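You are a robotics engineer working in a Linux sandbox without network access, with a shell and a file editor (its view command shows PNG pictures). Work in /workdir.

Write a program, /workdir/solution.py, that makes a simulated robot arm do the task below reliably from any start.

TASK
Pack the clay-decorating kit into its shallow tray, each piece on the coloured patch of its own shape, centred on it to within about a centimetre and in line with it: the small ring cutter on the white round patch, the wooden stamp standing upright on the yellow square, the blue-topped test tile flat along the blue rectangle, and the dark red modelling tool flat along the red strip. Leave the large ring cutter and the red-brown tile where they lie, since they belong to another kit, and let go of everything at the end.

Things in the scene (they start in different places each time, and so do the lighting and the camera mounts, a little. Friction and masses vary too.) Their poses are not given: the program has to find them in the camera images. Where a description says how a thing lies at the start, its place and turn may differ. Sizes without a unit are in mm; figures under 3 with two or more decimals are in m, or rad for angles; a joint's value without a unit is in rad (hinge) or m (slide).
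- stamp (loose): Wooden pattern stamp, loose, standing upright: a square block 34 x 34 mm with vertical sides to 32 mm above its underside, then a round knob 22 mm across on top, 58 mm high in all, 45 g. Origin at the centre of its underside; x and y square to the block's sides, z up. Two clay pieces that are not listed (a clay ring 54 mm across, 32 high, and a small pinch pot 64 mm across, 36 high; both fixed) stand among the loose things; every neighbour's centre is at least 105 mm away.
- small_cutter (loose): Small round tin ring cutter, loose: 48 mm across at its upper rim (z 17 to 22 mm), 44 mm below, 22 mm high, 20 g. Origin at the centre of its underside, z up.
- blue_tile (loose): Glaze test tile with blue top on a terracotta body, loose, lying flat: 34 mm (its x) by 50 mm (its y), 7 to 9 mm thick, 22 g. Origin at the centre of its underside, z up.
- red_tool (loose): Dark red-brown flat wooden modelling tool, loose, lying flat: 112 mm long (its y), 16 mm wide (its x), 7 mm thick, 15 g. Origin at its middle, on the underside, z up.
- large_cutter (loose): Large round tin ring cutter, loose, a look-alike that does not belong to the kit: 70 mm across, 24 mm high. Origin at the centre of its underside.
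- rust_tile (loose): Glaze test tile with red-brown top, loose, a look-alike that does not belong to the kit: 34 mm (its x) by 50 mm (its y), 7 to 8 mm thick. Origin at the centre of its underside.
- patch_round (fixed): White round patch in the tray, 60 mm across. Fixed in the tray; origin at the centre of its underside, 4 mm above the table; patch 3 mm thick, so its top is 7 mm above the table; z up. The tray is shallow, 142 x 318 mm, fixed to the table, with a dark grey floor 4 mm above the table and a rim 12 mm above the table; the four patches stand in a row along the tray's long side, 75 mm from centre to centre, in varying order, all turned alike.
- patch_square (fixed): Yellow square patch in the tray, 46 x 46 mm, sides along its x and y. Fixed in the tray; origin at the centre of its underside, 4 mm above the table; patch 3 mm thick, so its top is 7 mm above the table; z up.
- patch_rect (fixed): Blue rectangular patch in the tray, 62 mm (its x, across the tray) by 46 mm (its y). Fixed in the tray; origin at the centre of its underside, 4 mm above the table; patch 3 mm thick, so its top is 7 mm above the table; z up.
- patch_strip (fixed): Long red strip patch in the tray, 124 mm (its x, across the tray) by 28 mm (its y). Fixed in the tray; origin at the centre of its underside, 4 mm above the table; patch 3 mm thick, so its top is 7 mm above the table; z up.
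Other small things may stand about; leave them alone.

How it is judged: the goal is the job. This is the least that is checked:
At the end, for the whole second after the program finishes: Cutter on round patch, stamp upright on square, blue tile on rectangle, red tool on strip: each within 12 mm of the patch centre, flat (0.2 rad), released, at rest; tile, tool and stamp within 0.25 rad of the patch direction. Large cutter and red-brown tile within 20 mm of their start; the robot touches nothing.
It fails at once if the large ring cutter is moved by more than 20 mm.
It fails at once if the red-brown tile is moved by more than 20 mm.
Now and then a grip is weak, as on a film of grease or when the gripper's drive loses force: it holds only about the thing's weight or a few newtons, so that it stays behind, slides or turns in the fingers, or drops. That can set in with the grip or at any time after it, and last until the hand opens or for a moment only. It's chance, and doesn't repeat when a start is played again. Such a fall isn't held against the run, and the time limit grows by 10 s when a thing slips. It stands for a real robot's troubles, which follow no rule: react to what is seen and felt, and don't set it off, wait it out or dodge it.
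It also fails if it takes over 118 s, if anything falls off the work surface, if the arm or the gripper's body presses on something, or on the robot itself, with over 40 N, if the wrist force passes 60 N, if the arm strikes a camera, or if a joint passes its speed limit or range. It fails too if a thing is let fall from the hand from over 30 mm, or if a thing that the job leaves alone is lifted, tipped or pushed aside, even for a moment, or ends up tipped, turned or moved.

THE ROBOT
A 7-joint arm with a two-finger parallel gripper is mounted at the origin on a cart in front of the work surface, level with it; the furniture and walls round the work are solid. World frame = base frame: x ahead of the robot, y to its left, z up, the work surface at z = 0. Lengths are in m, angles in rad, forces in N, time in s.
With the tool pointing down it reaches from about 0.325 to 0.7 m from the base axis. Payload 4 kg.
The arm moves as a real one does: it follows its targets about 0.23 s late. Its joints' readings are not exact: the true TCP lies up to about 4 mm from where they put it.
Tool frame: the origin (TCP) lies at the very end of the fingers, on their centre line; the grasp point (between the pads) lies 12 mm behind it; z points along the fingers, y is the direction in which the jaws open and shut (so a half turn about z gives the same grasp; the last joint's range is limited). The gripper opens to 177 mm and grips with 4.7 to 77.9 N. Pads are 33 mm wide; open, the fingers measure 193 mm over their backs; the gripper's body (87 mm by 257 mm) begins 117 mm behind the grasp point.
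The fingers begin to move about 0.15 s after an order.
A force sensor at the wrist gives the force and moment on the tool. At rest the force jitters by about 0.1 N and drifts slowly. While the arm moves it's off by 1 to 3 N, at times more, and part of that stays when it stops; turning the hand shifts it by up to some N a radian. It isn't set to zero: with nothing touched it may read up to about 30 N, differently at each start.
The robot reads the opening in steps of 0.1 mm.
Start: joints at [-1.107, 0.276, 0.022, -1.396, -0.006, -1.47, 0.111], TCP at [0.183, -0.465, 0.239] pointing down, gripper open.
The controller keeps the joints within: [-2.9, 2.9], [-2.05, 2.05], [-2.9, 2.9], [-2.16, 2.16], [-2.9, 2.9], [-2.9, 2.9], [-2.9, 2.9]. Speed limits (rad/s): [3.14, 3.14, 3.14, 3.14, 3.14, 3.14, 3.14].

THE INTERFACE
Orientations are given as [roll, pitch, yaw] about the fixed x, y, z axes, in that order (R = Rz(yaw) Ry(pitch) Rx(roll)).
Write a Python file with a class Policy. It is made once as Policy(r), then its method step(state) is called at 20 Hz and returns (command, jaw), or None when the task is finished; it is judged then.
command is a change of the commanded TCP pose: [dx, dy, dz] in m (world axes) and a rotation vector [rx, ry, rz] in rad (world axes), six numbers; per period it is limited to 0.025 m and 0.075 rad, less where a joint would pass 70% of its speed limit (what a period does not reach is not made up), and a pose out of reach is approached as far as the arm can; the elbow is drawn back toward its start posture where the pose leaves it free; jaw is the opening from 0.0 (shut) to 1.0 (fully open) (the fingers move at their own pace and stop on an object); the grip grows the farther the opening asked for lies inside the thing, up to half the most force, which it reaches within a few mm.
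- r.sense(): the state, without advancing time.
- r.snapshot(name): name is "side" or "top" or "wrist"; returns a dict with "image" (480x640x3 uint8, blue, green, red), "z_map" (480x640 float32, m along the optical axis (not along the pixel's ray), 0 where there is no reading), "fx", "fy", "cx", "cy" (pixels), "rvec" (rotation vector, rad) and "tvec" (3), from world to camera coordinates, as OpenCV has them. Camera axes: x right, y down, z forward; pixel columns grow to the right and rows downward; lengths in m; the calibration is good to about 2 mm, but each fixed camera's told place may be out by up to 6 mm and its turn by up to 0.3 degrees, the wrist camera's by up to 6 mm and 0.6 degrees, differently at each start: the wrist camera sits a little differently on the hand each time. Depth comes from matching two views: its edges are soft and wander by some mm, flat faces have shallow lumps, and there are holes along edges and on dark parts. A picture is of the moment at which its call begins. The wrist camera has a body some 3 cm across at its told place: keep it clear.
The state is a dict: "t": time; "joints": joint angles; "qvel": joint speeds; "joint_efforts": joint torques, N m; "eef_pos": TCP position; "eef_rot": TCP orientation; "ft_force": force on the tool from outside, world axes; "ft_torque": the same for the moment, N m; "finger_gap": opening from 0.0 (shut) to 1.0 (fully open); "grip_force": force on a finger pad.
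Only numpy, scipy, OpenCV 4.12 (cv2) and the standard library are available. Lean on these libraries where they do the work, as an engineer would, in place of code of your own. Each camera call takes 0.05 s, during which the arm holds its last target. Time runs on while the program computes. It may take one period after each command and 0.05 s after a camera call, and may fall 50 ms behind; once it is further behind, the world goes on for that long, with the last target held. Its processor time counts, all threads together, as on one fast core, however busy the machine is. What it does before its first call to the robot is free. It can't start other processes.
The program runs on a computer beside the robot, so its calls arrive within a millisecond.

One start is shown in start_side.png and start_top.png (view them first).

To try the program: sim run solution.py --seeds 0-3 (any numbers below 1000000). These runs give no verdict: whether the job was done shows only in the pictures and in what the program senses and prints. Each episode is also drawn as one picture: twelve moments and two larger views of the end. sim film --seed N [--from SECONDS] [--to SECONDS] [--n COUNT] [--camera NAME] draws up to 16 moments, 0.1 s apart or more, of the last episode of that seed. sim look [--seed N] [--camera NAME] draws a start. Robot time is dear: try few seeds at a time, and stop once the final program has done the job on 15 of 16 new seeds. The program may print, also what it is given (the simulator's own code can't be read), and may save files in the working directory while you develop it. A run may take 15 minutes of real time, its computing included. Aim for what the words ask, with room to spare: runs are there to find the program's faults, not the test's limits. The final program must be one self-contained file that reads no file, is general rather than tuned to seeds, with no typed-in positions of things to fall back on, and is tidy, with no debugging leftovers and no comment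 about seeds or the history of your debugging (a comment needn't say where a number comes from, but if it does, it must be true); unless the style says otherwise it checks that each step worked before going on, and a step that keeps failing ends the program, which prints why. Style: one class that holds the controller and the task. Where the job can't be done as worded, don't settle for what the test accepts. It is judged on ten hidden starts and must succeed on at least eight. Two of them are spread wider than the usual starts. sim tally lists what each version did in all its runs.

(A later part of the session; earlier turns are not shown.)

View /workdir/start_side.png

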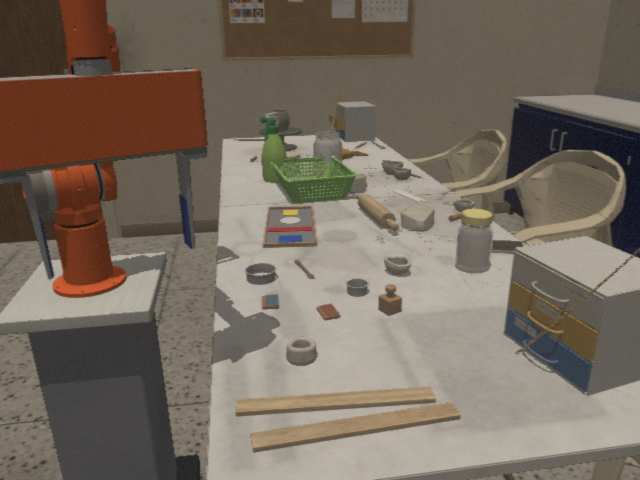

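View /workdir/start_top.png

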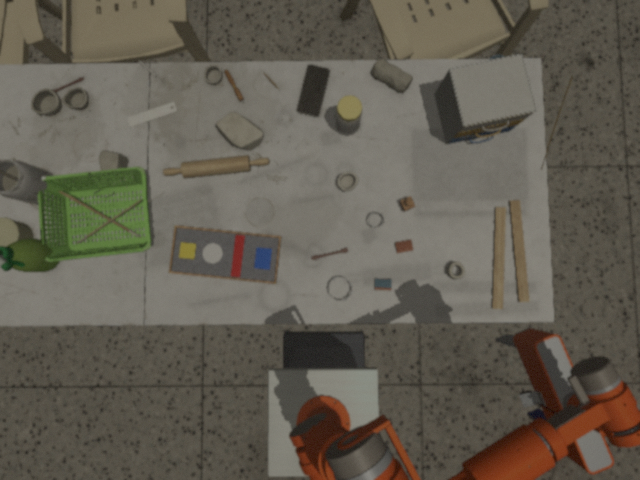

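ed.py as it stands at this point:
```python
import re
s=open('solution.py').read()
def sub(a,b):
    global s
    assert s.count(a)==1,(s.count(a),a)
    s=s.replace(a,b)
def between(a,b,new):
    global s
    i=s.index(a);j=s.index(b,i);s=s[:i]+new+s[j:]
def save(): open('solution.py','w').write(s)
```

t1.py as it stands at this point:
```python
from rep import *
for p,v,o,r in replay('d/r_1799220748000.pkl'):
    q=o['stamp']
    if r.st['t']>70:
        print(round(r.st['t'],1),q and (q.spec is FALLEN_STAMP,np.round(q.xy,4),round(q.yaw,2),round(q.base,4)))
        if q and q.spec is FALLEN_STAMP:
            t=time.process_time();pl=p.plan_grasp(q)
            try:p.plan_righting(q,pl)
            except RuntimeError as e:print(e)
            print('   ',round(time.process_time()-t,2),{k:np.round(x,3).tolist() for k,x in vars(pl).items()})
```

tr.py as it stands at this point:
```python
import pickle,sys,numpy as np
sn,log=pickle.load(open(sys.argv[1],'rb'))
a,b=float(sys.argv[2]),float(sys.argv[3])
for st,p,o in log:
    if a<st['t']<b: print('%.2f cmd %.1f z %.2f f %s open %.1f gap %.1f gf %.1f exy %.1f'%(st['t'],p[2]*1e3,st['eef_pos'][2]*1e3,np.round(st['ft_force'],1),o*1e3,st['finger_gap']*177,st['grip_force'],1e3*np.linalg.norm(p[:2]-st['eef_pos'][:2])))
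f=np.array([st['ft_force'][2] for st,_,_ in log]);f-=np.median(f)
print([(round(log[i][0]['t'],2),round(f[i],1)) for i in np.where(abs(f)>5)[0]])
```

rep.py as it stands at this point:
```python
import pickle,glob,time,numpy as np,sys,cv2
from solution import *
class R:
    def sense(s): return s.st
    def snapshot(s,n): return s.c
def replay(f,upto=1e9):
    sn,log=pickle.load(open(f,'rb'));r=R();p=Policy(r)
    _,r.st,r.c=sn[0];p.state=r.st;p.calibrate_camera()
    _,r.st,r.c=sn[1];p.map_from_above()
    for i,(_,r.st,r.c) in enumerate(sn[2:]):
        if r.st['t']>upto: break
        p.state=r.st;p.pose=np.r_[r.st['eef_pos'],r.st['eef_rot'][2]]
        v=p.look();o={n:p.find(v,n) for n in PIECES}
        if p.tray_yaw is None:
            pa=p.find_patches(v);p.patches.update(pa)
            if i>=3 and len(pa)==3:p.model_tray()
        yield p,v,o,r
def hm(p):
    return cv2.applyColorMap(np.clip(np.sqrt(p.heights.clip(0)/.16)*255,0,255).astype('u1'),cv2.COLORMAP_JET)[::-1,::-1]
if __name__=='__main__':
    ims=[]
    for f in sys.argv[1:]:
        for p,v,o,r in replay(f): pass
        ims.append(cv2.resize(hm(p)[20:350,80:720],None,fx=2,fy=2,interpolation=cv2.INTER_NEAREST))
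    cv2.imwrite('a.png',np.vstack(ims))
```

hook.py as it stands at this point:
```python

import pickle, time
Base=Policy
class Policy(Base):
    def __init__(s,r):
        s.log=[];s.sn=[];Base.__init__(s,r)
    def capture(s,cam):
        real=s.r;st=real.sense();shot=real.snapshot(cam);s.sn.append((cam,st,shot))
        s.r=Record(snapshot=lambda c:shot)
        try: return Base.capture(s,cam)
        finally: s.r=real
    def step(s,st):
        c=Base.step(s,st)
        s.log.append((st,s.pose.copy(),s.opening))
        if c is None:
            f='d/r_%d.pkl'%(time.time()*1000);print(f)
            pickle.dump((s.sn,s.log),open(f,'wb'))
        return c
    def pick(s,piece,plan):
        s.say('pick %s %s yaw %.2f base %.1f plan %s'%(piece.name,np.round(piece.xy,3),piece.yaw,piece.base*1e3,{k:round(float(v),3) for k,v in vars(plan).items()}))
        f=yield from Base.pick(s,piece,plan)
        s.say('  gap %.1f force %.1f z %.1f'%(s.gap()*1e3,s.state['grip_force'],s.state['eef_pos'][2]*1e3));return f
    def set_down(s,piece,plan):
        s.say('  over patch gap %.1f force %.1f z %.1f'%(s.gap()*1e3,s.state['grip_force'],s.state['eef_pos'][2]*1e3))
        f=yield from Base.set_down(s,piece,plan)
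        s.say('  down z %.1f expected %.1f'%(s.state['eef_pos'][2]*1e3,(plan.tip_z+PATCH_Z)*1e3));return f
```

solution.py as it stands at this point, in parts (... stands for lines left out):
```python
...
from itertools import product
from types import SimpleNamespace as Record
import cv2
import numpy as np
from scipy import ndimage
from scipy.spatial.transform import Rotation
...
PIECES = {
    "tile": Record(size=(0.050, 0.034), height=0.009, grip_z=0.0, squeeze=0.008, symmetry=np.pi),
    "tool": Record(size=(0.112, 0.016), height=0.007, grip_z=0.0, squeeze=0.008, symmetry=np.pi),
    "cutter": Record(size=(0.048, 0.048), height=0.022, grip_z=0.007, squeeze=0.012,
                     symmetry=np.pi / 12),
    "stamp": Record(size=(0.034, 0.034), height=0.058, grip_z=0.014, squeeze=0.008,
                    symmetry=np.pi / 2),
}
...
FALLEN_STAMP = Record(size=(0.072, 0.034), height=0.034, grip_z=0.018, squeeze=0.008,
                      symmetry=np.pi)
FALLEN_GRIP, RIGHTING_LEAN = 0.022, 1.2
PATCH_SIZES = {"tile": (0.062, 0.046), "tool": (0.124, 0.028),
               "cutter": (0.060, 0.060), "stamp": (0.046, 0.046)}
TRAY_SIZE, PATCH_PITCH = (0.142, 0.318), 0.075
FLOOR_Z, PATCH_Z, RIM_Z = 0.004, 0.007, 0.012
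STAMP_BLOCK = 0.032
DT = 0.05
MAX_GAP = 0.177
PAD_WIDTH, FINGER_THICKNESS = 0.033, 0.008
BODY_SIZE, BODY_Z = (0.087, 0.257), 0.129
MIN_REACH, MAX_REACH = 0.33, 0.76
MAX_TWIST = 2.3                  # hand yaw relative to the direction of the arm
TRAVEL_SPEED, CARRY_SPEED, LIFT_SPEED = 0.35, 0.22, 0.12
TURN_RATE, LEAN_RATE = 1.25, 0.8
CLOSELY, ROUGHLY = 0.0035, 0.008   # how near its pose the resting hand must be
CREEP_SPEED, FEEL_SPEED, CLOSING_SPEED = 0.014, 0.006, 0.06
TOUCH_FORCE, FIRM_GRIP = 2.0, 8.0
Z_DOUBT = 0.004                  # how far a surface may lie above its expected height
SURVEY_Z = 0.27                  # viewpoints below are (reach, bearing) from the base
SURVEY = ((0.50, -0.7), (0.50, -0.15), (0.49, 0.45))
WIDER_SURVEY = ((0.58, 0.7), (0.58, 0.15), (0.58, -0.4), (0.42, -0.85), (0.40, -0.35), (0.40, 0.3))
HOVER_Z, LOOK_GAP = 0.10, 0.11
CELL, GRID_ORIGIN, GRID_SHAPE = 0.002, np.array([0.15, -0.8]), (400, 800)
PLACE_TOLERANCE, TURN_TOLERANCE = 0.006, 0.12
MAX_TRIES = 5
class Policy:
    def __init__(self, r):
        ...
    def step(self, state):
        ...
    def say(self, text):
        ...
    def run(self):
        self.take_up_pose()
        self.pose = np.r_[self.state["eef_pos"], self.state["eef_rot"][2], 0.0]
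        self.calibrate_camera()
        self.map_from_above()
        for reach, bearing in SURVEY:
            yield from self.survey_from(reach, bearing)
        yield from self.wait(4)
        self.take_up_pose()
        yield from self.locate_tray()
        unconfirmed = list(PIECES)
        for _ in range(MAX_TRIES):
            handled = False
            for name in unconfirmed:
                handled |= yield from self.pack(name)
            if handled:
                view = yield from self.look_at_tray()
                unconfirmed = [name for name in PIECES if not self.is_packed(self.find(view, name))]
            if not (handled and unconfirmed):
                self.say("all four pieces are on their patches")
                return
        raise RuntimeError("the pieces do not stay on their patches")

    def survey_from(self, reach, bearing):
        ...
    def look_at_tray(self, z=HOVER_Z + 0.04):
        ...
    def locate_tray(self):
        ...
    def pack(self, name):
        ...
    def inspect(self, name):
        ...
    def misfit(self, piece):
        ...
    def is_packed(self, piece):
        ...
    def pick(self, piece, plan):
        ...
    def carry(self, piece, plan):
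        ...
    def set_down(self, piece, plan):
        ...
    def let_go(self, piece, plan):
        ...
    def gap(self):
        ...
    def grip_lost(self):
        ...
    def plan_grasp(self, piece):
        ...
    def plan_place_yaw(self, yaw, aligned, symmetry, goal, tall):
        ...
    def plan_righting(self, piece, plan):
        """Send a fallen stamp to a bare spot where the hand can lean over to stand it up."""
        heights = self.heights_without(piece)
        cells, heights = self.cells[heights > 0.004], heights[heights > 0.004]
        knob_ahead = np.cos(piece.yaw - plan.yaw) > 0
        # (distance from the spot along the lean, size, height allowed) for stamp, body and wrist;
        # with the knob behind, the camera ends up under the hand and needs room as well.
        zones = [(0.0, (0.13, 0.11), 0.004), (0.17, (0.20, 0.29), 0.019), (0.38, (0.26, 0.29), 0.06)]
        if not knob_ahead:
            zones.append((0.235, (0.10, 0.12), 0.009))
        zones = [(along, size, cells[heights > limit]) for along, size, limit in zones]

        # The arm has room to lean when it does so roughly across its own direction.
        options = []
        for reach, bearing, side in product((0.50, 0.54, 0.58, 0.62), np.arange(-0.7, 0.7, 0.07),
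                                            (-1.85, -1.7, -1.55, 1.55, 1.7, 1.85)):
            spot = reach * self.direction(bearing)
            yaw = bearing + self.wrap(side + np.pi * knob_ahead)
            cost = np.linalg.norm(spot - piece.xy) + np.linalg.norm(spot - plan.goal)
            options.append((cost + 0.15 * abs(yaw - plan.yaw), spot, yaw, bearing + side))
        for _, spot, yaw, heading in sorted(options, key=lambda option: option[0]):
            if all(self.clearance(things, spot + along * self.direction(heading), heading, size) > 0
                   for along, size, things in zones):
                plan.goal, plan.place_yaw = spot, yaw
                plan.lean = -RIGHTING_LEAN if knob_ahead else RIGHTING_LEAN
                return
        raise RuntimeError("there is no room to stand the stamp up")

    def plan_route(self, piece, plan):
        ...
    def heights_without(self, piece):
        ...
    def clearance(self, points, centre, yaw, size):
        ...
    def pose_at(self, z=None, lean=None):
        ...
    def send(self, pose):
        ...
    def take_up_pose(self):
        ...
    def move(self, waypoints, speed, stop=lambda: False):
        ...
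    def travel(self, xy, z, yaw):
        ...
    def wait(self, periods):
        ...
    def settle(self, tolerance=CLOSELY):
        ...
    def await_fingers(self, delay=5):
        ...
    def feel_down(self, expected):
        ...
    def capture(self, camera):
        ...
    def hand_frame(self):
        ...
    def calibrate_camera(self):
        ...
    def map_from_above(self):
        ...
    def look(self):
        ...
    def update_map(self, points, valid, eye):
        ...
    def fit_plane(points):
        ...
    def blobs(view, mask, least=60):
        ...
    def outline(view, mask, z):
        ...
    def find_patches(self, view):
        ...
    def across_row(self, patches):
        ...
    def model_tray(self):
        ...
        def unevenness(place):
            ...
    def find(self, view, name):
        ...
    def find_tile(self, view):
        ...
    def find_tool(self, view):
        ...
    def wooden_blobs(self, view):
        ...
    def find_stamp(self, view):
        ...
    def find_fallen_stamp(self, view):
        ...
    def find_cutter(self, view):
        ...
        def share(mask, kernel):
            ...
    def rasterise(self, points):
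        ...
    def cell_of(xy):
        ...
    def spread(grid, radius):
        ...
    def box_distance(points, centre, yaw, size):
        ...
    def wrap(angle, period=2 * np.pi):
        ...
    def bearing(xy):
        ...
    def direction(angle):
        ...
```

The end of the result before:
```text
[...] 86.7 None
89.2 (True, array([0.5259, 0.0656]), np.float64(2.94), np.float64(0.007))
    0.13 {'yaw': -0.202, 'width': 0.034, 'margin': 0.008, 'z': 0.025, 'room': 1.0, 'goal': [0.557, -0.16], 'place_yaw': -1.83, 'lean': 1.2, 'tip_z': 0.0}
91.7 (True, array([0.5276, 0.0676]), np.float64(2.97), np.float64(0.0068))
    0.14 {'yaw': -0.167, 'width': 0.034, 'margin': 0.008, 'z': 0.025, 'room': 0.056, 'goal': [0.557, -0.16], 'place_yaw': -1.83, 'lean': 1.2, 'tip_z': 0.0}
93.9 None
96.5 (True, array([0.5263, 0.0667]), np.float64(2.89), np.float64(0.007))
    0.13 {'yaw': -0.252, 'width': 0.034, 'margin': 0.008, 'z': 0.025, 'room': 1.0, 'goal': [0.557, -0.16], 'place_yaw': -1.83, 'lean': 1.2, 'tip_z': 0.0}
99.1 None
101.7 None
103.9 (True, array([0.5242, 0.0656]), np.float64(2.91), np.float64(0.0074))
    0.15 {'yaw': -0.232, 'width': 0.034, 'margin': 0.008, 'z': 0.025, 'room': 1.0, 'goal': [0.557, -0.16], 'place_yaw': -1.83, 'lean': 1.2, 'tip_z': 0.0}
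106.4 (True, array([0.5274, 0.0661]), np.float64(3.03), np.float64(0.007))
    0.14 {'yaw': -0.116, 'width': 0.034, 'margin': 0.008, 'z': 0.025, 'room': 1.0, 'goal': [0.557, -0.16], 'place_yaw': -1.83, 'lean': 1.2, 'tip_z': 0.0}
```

```bash
cd /workdir; cat > e6.py <<'E'
from ed import *
between("        # (distance from the spot along","        if not knob_ahead",'''        # (distance from the spot along the lean, size, height allowed) under each part of the
        # hand; with the knob behind, the camera ends up underneath and needs room as well.
        zones = [(0.00, (0.11, 0.10), 0.004),   # stamp
                 (0.08, (0.06, 0.10), 0.019),   # fingers
                 (0.14, (0.07, 0.29), 0.019),   # lowest edge of the gripper's body
                 (0.22, (0.10, 0.29), 0.038),   # rest of the body
                 (0.38, (0.26, 0.29), 0.060)]   # wrist
''')
sub("(0.235, (0.10, 0.12), 0.009)","(0.235, (0.09, 0.10), 0.009)")
sub("(0.50, 0.54, 0.58, 0.62), np.arange(-0.7, 0.7, 0.07)","(0.50, 0.54, 0.58, 0.62), np.arange(-0.7, 0.7, 0.05)")
save()
E
python3 e6.py; python3 t1.py | head -8
sed -i 's/pickle.dump((s.sn,s.log)/pickle.dump((s.sn[:6]+s.sn[6:][-18:],s.log)/' hook.py
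(sed 's/unconfirmed = list(PIECES)/unconfirmed = ["stamp"]/; s/unconfirmed = \[name for name in PIECES if/unconfirmed = [name for name in ["stamp"] if/' solution.py; cat hook.py; echo "DS=[.2,.15,.1,.07,.05]; WHO=lambda g:['stamp']"; cat inj.py) > devi.py; rm d/r_*; sim run devi.py --seeds 12-17 | grep -v -e '   gap' -e drawn| cut -c1-230
```

```text
72.2 None
72.3 None
74.8 (False, array([0.6289, 0.0338]), np.float64(0.15), 0.0)
82.3 (True, array([0.5263, 0.0671]), np.float64(3.03), np.float64(0.0073))
    0.21 {'yaw': -0.112, 'width': 0.034, 'margin': 0.008, 'z': 0.025, 'room': 1.0, 'goal': [0.398, 0.303], 'place_yaw': 2.35, 'lean': 1.2, 'tip_z': 0.0}
83.8 (True, array([0.5261, 0.0663]), np.float64(2.93), np.float64(0.0072))
    0.2 {'yaw': -0.216, 'width': 0.034, 'margin': 0.008, 'z': 0.025, 'room': 1.0, 'goal': [0.398, 0.303], 'place_yaw': 2.35, 'lean': 1.2, 'tip_z': 0.0}
86.7 None
seed 12: stopped at 8.47 s: the program stopped with an error, or used up its computing time (8.47 s, 0.47 s of it while the program computed)
  peaks (forces smoothed over 0.04 s; joint_speed as a share of its limit): {'wrist_N': 2.97, 'joint_speed': 0.33}
  printed:
    Traceback (most recent call last):
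      File "/workdir/devi.py", line 850, in step
        c=Base2.step(s,st)
      File "/workdir/devi.py", line 825, in step
        c=Base.step(s,st)
      File "/workdir/devi.py", line 86, in step
        return next(self.script), self.opening / MAX_GAP
               ~~~~^^^^^^^^^^^^^
      File "/workdir/devi.py", line 112, in run
        handled |= yield from self.pack(name)
                   ^^^^^^^^^^^^^^^^^^^^^^^^^^
      File "/workdir/devi.py", line 167, in pack
        fault = yield from self.pick(piece, plan)
                ^^^^^^^^^^^^^^^^^^^^^^^^^^^^^^^^^
      File "/workdir/devi.py", line 832, in pick
        s.say('pick %s %s yaw %.2f base %.1f plan %s'%(piece.name,np.round(piece.xy,3),piece.yaw,piece.base*1e3,{k:round(float(v),3) for k,v in vars(plan).items()}))
                                                                                                                         ~~~~~^^^
    TypeError: only length-1 arrays can be converted to Python scalars
    {'stamp': 0.07}
seed 13: stopped at 8.97 s: the program stopped with an error, or used up its computing time (8.97 s, 0.52 s of it while the program computed)
  peaks (forces smoothed over 0.04 s; joint_speed as a share of its limit): {'wrist_N': 2.97, 'joint_speed': 0.38}
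  printed:
    Traceback (most recent call last):
      File "/workdir/devi.py", line 850, in step
        c=Base2.step(s,st)
      File "/workdir/devi.py", line 825, in step
        c=Base.step(s,st)
      File "/workdir/devi.py", line 86, in step
        return next(self.script), self.opening / MAX_GAP
               ~~~~^^^^^^^^^^^^^
      File "/workdir/devi.py", line 112, in run
        handled |= yield from self.pack(name)
                   ^^^^^^^^^^^^^^^^^^^^^^^^^^
      File "/workdir/devi.py", line 167, in pack
        fault = yield from self.pick(piece, plan)
                ^^^^^^^^^^^^^^^^^^^^^^^^^^^^^^^^^
      File "/workdir/devi.py", line 832, in pick
        s.say('pick %s %s yaw %.2f base %.1f plan %s'%(piece.name,np.round(piece.xy,3),piece.yaw,piece.base*1e3,{k:round(float(v),3) for k,v in vars(plan).items()}))
                                                                                                                         ~~~~~^^^
    TypeError: only length-1 arrays can be converted to Python scalars
    {'stamp': 0.1}
seed 14: stopped at 8.37 s: the program stopped with an error, or used up its computing time (8.37 s, 0.53 s of it while the program computed)
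  peaks (forces smoothed over 0.04 s; joint_speed as a share of its limit): {'wrist_N': 2.97, 'joint_speed': 0.33}
  printed:
    Traceback (most recent call last):
      File "/workdir/devi.py", line 850, in step
        c=Base2.step(s,st)
      File "/workdir/devi.py", line 825, in step
        c=Base.step(s,st)
      File "/workdir/devi.py", line 86, in step
        return next(self.script), self.opening / MAX_GAP
               ~~~~^^^^^^^^^^^^^
      File "/workdir/devi.py", line 112, in run
        handled |= yield from self.pack(name)
                   ^^^^^^^^^^^^^^^^^^^^^^^^^^
      File "/workdir/devi.py", line 167, in pack
        fault = yield from self.pick(piece, plan)
                ^^^^^^^^^^^^^^^^^^^^^^^^^^^^^^^^^
      File "/workdir/devi.py", line 832, in pick
        s.say('pick %s %s yaw %.2f base %.1f plan %s'%(piece.name,np.round(piece.xy,3),piece.yaw,piece.base*1e3,{k:round(float(v),3) for k,v in vars(plan).items()}))
                                                                                                                         ~~~~~^^^
    TypeError: only length-1 arrays can be converted to Python scalars
    {'stamp': 0.05}
seed 15: stopped at 9.09 s: the program stopped with an error, or used up its computing time (9.09 s, 0.49 s of it while the program computed)
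  peaks (forces smoothed over 0.04 s; joint_speed as a share of its limit): {'wrist_N': 2.97, 'joint_speed': 0.44}
  printed:
    Traceback (most recent call last):
      File "/workdir/devi.py", line 850, in step
        c=Base2.step(s,st)
      File "/workdir/devi.py", line 825, in step
        c=Base.step(s,st)
      File "/workdir/devi.py", line 86, in step
        return next(self.script), self.opening / MAX_GAP
               ~~~~^^^^^^^^^^^^^
      File "/workdir/devi.py", line 112, in run
        handled |= yield from self.pack(name)
                   ^^^^^^^^^^^^^^^^^^^^^^^^^^
      File "/workdir/devi.py", line 167, in pack
        fault = yield from self.pick(piece, plan)
                ^^^^^^^^^^^^^^^^^^^^^^^^^^^^^^^^^
      File "/workdir/devi.py", line 832, in pick
        s.say('pick %s %s yaw %.2f base %.1f plan %s'%(piece.name,np.round(piece.xy,3),piece.yaw,piece.base*1e3,{k:round(float(v),3) for k,v in vars(plan).items()}))
                                                                                                                         ~~~~~^^^
    TypeError: only length-1 arrays can be converted to Python scalars
    {'stamp': 0.2}
seed 16: stopped at 8.40 s: the program stopped with an error, or used up its computing time (8.4 s, 0.5 s of it while the program computed)
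  peaks (forces smoothed over 0.04 s; joint_speed as a share of its limit): {'wrist_N': 2.97, 'joint_speed': 0.38}
  printed:
    Traceback (most recent call last):
      File "/workdir/devi.py", line 850, in step
        c=Base2.step(s,st)
      File "/workdir/devi.py", line 825, in step
        c=Base.step(s,st)
      File "/workdir/devi.py", line 86, in step
        return next(self.script), self.opening / MAX_GAP
               ~~~~^^^^^^^^^^^^^
      File "/workdir/devi.py", line 112, in run
        handled |= yield from self.pack(name)
                   ^^^^^^^^^^^^^^^^^^^^^^^^^^
      File "/workdir/devi.py", line 167, in pack
        fault = yield from self.pick(piece, plan)
                ^^^^^^^^^^^^^^^^^^^^^^^^^^^^^^^^^
      File "/workdir/devi.py", line 832, in pick
        s.say('pick %s %s yaw %.2f base %.1f plan %s'%(piece.name,np.round(piece.xy,3),piece.yaw,piece.base*1e3,{k:round(float(v),3) for k,v in vars(plan).items()}))
                                                                                                                         ~~~~~^^^
    TypeError: only length-1 arrays can be converted to Python scalars
    {'stamp': 0.07}
seed 17: stopped at 9.17 s: the program stopped with an error, or used up its computing time (9.17 s, 0.42 s of it while the program computed)
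  peaks (forces smoothed over 0.04 s; joint_speed as a share of its limit): {'wrist_N': 2.98, 'joint_speed': 0.28}
  printed:
    Traceback (most recent call last):
      File "/workdir/devi.py", line 850, in step
        c=Base2.step(s,st)
      File "/workdir/devi.py", line 825, in step
        c=Base.step(s,st)
      File "/workdir/devi.py", line 86, in step
        return next(self.script), self.opening / MAX_GAP
               ~~~~^^^^^^^^^^^^^
      File "/workdir/devi.py", line 112, in run
        handled |= yield from self.pack(name)
                   ^^^^^^^^^^^^^^^^^^^^^^^^^^
      File "/workdir/devi.py", line 167, in pack
        fault = yield from self.pick(piece, plan)
                ^^^^^^^^^^^^^^^^^^^^^^^^^^^^^^^^^
      File "/workdir/devi.py", line 832, in pick
        s.say('pick %s %s yaw %.2f base %.1f plan %s'%(piece.name,np.round(piece.xy,3),piece.yaw,piece.base*1e3,{k:round(float(v),3) for k,v in vars(plan).items()}))
                                                                                                                         ~~~~~^^^
    TypeError: only length-1 arrays can be converted to Python scalars
    {'stamp': 0.15}
6 run
```

```bash
cd /workdir; sed -i 's/k:round(float(v),3)/k:np.round(v,3).tolist()/' hook.py
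cat > mk.sh <<'E'
(sed 's/unconfirmed = list(PIECES)/unconfirmed = ["stamp"]/; s/unconfirmed = \[name for name in PIECES if/unconfirmed = [name for name in ["stamp"] if/' solution.py; cat hook.py; echo "DS=[.2,.15,.1,.07,.05]; WHO=lambda g:['stamp']"; cat inj.py) > devi.py
E
sh mk.sh; sim run devi.py --seeds 12-15 | grep -v -e '   gap' -e drawn| cut -c1-230
```

```text
seed 12: ran (19.44 s, 0.84 s of it while the program computed)
  peaks (forces smoothed over 0.04 s; joint_speed as a share of its limit): {'wrist_N': 2.97, 'joint_speed': 0.35}
  printed:
    {'stamp': 0.15}
       8.4 s  pick stamp [0.629 0.034] yaw 0.18 base 0.0 plan {'yaw': 0.18, 'width': 0.034, 'margin': 0.008, 'z': 0.014, 'room': 0.024, 'goal': [0.512, 0.091], 'place_yaw': -0.151, 'lean': 0.0, 'tip_z': 0.0}
      11.8 s  INJECT
      12.5 s  stamp: it slipped from the fingers
      14.3 s  searching for the stamp
      18.0 s  giving up: there is no room for the fingers round the stamp
    d/r_1799221209228.pkl
seed 13: ran (50.19 s, 0.94 s of it while the program computed)
  peaks (forces smoothed over 0.04 s; joint_speed as a share of its limit): {'wrist_N': 3.08, 'joint_speed': 0.45}
  printed:
    {'stamp': 0.07}
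       8.9 s  pick stamp [ 0.579 -0.249] yaw 1.37 base 0.0 plan {'yaw': -0.196, 'width': 0.034, 'margin': 0.008, 'z': 0.014, 'room': 0.033, 'goal': [0.534, 0.174], 'place_yaw': -0.106, 'lean': 0.0, 'tip_z': 0.0}
      14.6 s  INJECT
      15.5 s  stamp: it slipped from the fingers
      17.3 s  the stamp has fallen over; standing it up
      17.3 s  pick stamp [0.521 0.176] yaw 1.73 base 7.2 plan {'yaw': -1.409, 'width': 0.034, 'margin': 0.008, 'z': 0.025, 'room': 1.0, 'goal': [0.498, -0.05], 'place_yaw': 1.45, 'lean': 1.2, 'tip_z': 0.0}
      27.9 s    over patch gap 33.6 force 38.9 z 52.9
      30.9 s    down z 26.2 expected 25.0
      34.7 s  pick stamp [ 0.498 -0.047] yaw 1.45 base 0.0 plan {'yaw': 1.452, 'width': 0.034, 'margin': 0.008, 'z': 0.014, 'room': 0.025, 'goal': [0.534, 0.174], 'place_yaw': 1.465, 'lean': 0.0, 'tip_z': 0.0}
      40.4 s    over patch gap 33.8 force 38.9 z 68.9
      44.6 s    down z 13.9 expected 21.0
      44.6 s  stamp: no touch was felt on setting it down
      46.6 s  stamp packed, 0.9 mm and 0.03 rad off
      48.7 s  all four pieces are on their patches
    d/r_1799221250036.pkl
seed 14: ran (47.44 s, 0.94 s of it while the program computed)
  peaks (forces smoothed over 0.04 s; joint_speed as a share of its limit): {'wrist_N': 6.94, 'joint_speed': 0.41}
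  printed:
    {'stamp': 0.15}
       8.3 s  pick stamp [ 0.461 -0.194] yaw 0.39 base 0.0 plan {'yaw': 0.387, 'width': 0.034, 'margin': 0.008, 'z': 0.014, 'room': 0.015, 'goal': [0.453, 0.133], 'place_yaw': 0.191, 'lean': 0.0, 'tip_z': 0.0}
      13.1 s  INJECT
      14.8 s  stamp: it slipped from the fingers
      18.6 s  the stamp has fallen over; standing it up
      18.6 s  pick stamp [0.463 0.068] yaw 1.68 base 7.2 plan {'yaw': 1.676, 'width': 0.034, 'margin': 0.008, 'z': 0.025, 'room': 1.0, 'goal': [0.601, 0.153], 'place_yaw': 1.692, 'lean': -1.2, 'tip_z': 0.0}
      25.7 s    over patch gap 33.8 force 38.9 z 49.0
      29.3 s    down z 23.5 expected 25.0
      33.0 s  pick stamp [0.602 0.144] yaw 1.72 base 0.0 plan {'yaw': 1.715, 'width': 0.034, 'margin': 0.008, 'z': 0.014, 'room': 1.0, 'goal': [0.453, 0.133], 'place_yaw': 1.761, 'lean': 0.0, 'tip_z': 0.0}
      38.3 s    over patch gap 33.8 force 38.9 z 65.8
      41.9 s    down z 20.1 expected 21.0
      43.8 s  stamp packed, 2.0 mm and 0.00 rad off
      46.0 s  all four pieces are on their patches
    d/r_1799221237791.pkl
seed 15: ran (34.93 s, 0.78 s of it while the program computed)
  peaks (forces smoothed over 0.04 s; joint_speed as a share of its limit): {'wrist_N': 6.25, 'joint_speed': 0.45}
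  printed:
    {'stamp': 0.1}
       9.1 s  pick stamp [ 0.489 -0.23 ] yaw 2.38 base 0.0 plan {'yaw': -0.757, 'width': 0.034, 'margin': 0.008, 'z': 0.014, 'room': 1.0, 'goal': [0.496, 0.156], 'place_yaw': -0.217, 'lean': 0.0, 'tip_z': 0.0}
      14.3 s  INJECT
      15.3 s  stamp: it slipped from the fingers
      17.1 s  searching for the stamp
      20.5 s  pick stamp [0.496 0.075] yaw 1.30 base 0.0 plan {'yaw': 1.3, 'width': 0.034, 'margin': 0.008, 'z': 0.014, 'room': 0.009, 'goal': [0.496, 0.156], 'place_yaw': 1.354, 'lean': 0.0, 'tip_z': 0.0}
      26.0 s    over patch gap 33.8 force 38.9 z 66.9
      29.4 s    down z 20.6 expected 21.0
      31.4 s  stamp packed, 3.5 mm and 0.01 rad off
      33.5 s  all four pieces are on their patches
    d/r_1799221233532.pkl
4 run
```

```bash
cd /workdir; python3 tr.py d/r_1799221250036.pkl 41.5 44.9 | awk 'NR%3==0'; cat > t2.py <<'E'
from rep import *
for p,v,o,r in replay(sys.argv[1]): pass
q=o[sys.argv[2]];print(q,p.plan_grasp(q))
i,j=p.cell_of(q.xy);a=hm(p)[::-1,::-1][i-60:i+60,j-60:j+60][::-1,::-1];p.heights=p.heights_without(q);b=hm(p)[::-1,::-1][i-60:i+60,j-60:j+60][::-1,::-1]
cv2.imwrite('a.png',np.hstack([r.c['image']]+[cv2.resize(x,None,fx=4,fy=4,interpolation=0) for x in(a,b)]))
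E
python3 t2.py d/r_1799221209228.pkl stamp; sim film --seed 14 --from 22 --to 33 --n 12 --camera side
```

View /workdir/a.png

View /workdir/pics/part_4_14.png

```text
41.63 cmd 35.4 z 40.80 f [-0.9 14.   2.8] open 26.0 gap 33.8 gf 38.9 exy 0.8
41.78 cmd 33.3 z 38.79 f [-1.  14.   2.9] open 26.0 gap 33.8 gf 38.9 exy 0.7
41.93 cmd 31.2 z 36.72 f [-0.6 14.2  3.6] open 26.0 gap 33.8 gf 38.9 exy 0.7
42.08 cmd 29.1 z 34.62 f [-0.4 13.9  3.1] open 26.0 gap 33.9 gf 8.4 exy 0.7
42.23 cmd 27.0 z 32.53 f [-0.2 14.   3.1] open 26.0 gap 33.9 gf 7.7 exy 0.7
42.38 cmd 24.9 z 30.43 f [-0.7 13.8  3.5] open 26.0 gap 33.9 gf 7.7 exy 0.7
42.53 cmd 22.8 z 28.33 f [-0.5 14.1  3.1] open 26.0 gap 33.9 gf 7.7 exy 0.7
42.68 cmd 21.9 z 26.24 f [-0.7 13.8  3.7] open 26.0 gap 33.9 gf 7.7 exy 0.7
42.83 cmd 21.0 z 24.66 f [-0.7 14.2  3.3] open 26.0 gap 33.9 gf 7.7 exy 0.7
42.98 cmd 20.1 z 23.58 f [-0.8 14.1  3.2] open 26.0 gap 33.9 gf 7.7 exy 0.7
43.13 cmd 19.2 z 22.63 f [-0.8 14.1  4.2] open 26.0 gap 33.9 gf 7.7 exy 0.7
43.28 cmd 18.3 z 21.93 f [-1.  14.3  4.5] open 26.0 gap 33.9 gf 7.7 exy 0.7
43.43 cmd 17.4 z 20.92 f [-0.8 13.9  4.3] open 26.0 gap 33.9 gf 7.7 exy 0.7
43.58 cmd 16.5 z 19.95 f [-0.6 14.1  4.6] open 26.0 gap 33.9 gf 7.7 exy 0.7
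43.73 cmd 15.6 z 19.02 f [-0.9 14.1  4.3] open 26.0 gap 33.9 gf 7.7 exy 0.7
43.88 cmd 14.7 z 18.10 f [-0.8 13.9  4.5] open 26.0 gap 33.9 gf 7.7 exy 0.7
44.03 cmd 13.8 z 17.20 f [-0.8 13.9  4.3] open 26.0 gap 33.9 gf 7.7 exy 0.7
44.18 cmd 12.9 z 16.30 f [-0.9 14.   4.7] open 26.0 gap 33.9 gf 7.7 exy 0.7
44.33 cmd 12.0 z 15.40 f [-1.3 13.8  4.5] open 26.0 gap 33.9 gf 7.7 exy 0.7
44.48 cmd 11.1 z 14.50 f [-0.8 13.7  4.4] open 26.0 gap 33.9 gf 7.7 exy 0.7
44.63 cmd 10.8 z 13.60 f [-0.9 13.7  4.4] open 44.0 gap 33.9 gf 7.7 exy 0.7
44.78 cmd 10.8 z 12.81 f [-0.9 14.   3.7] open 44.0 gap 38.3 gf 0.0 exy 0.6
[]
namespace(name='stamp', spec=namespace(size=(0.072, 0.034), height=0.034, grip_z=0.018, squeeze=0.008, symmetry=3.141592653589793), xy=array([ 0.63822218, -0.0163847 ]), yaw=np.float64(4.846608262971156), base=np.float64(0.00012530875214407378)) namespace(yaw=np.float64(-1.4365770442084314), width=0.034, margin=0.008, z=np.float64(0.018125308752144072), room=np.float64(0.0), goal=array([0.51245715, 0.09090361]), place_yaw=np.float64(-0.1508979760345418), lean=0.0, tip_z=0.0)
picture: /workdir/pics/part_4_14.png
```

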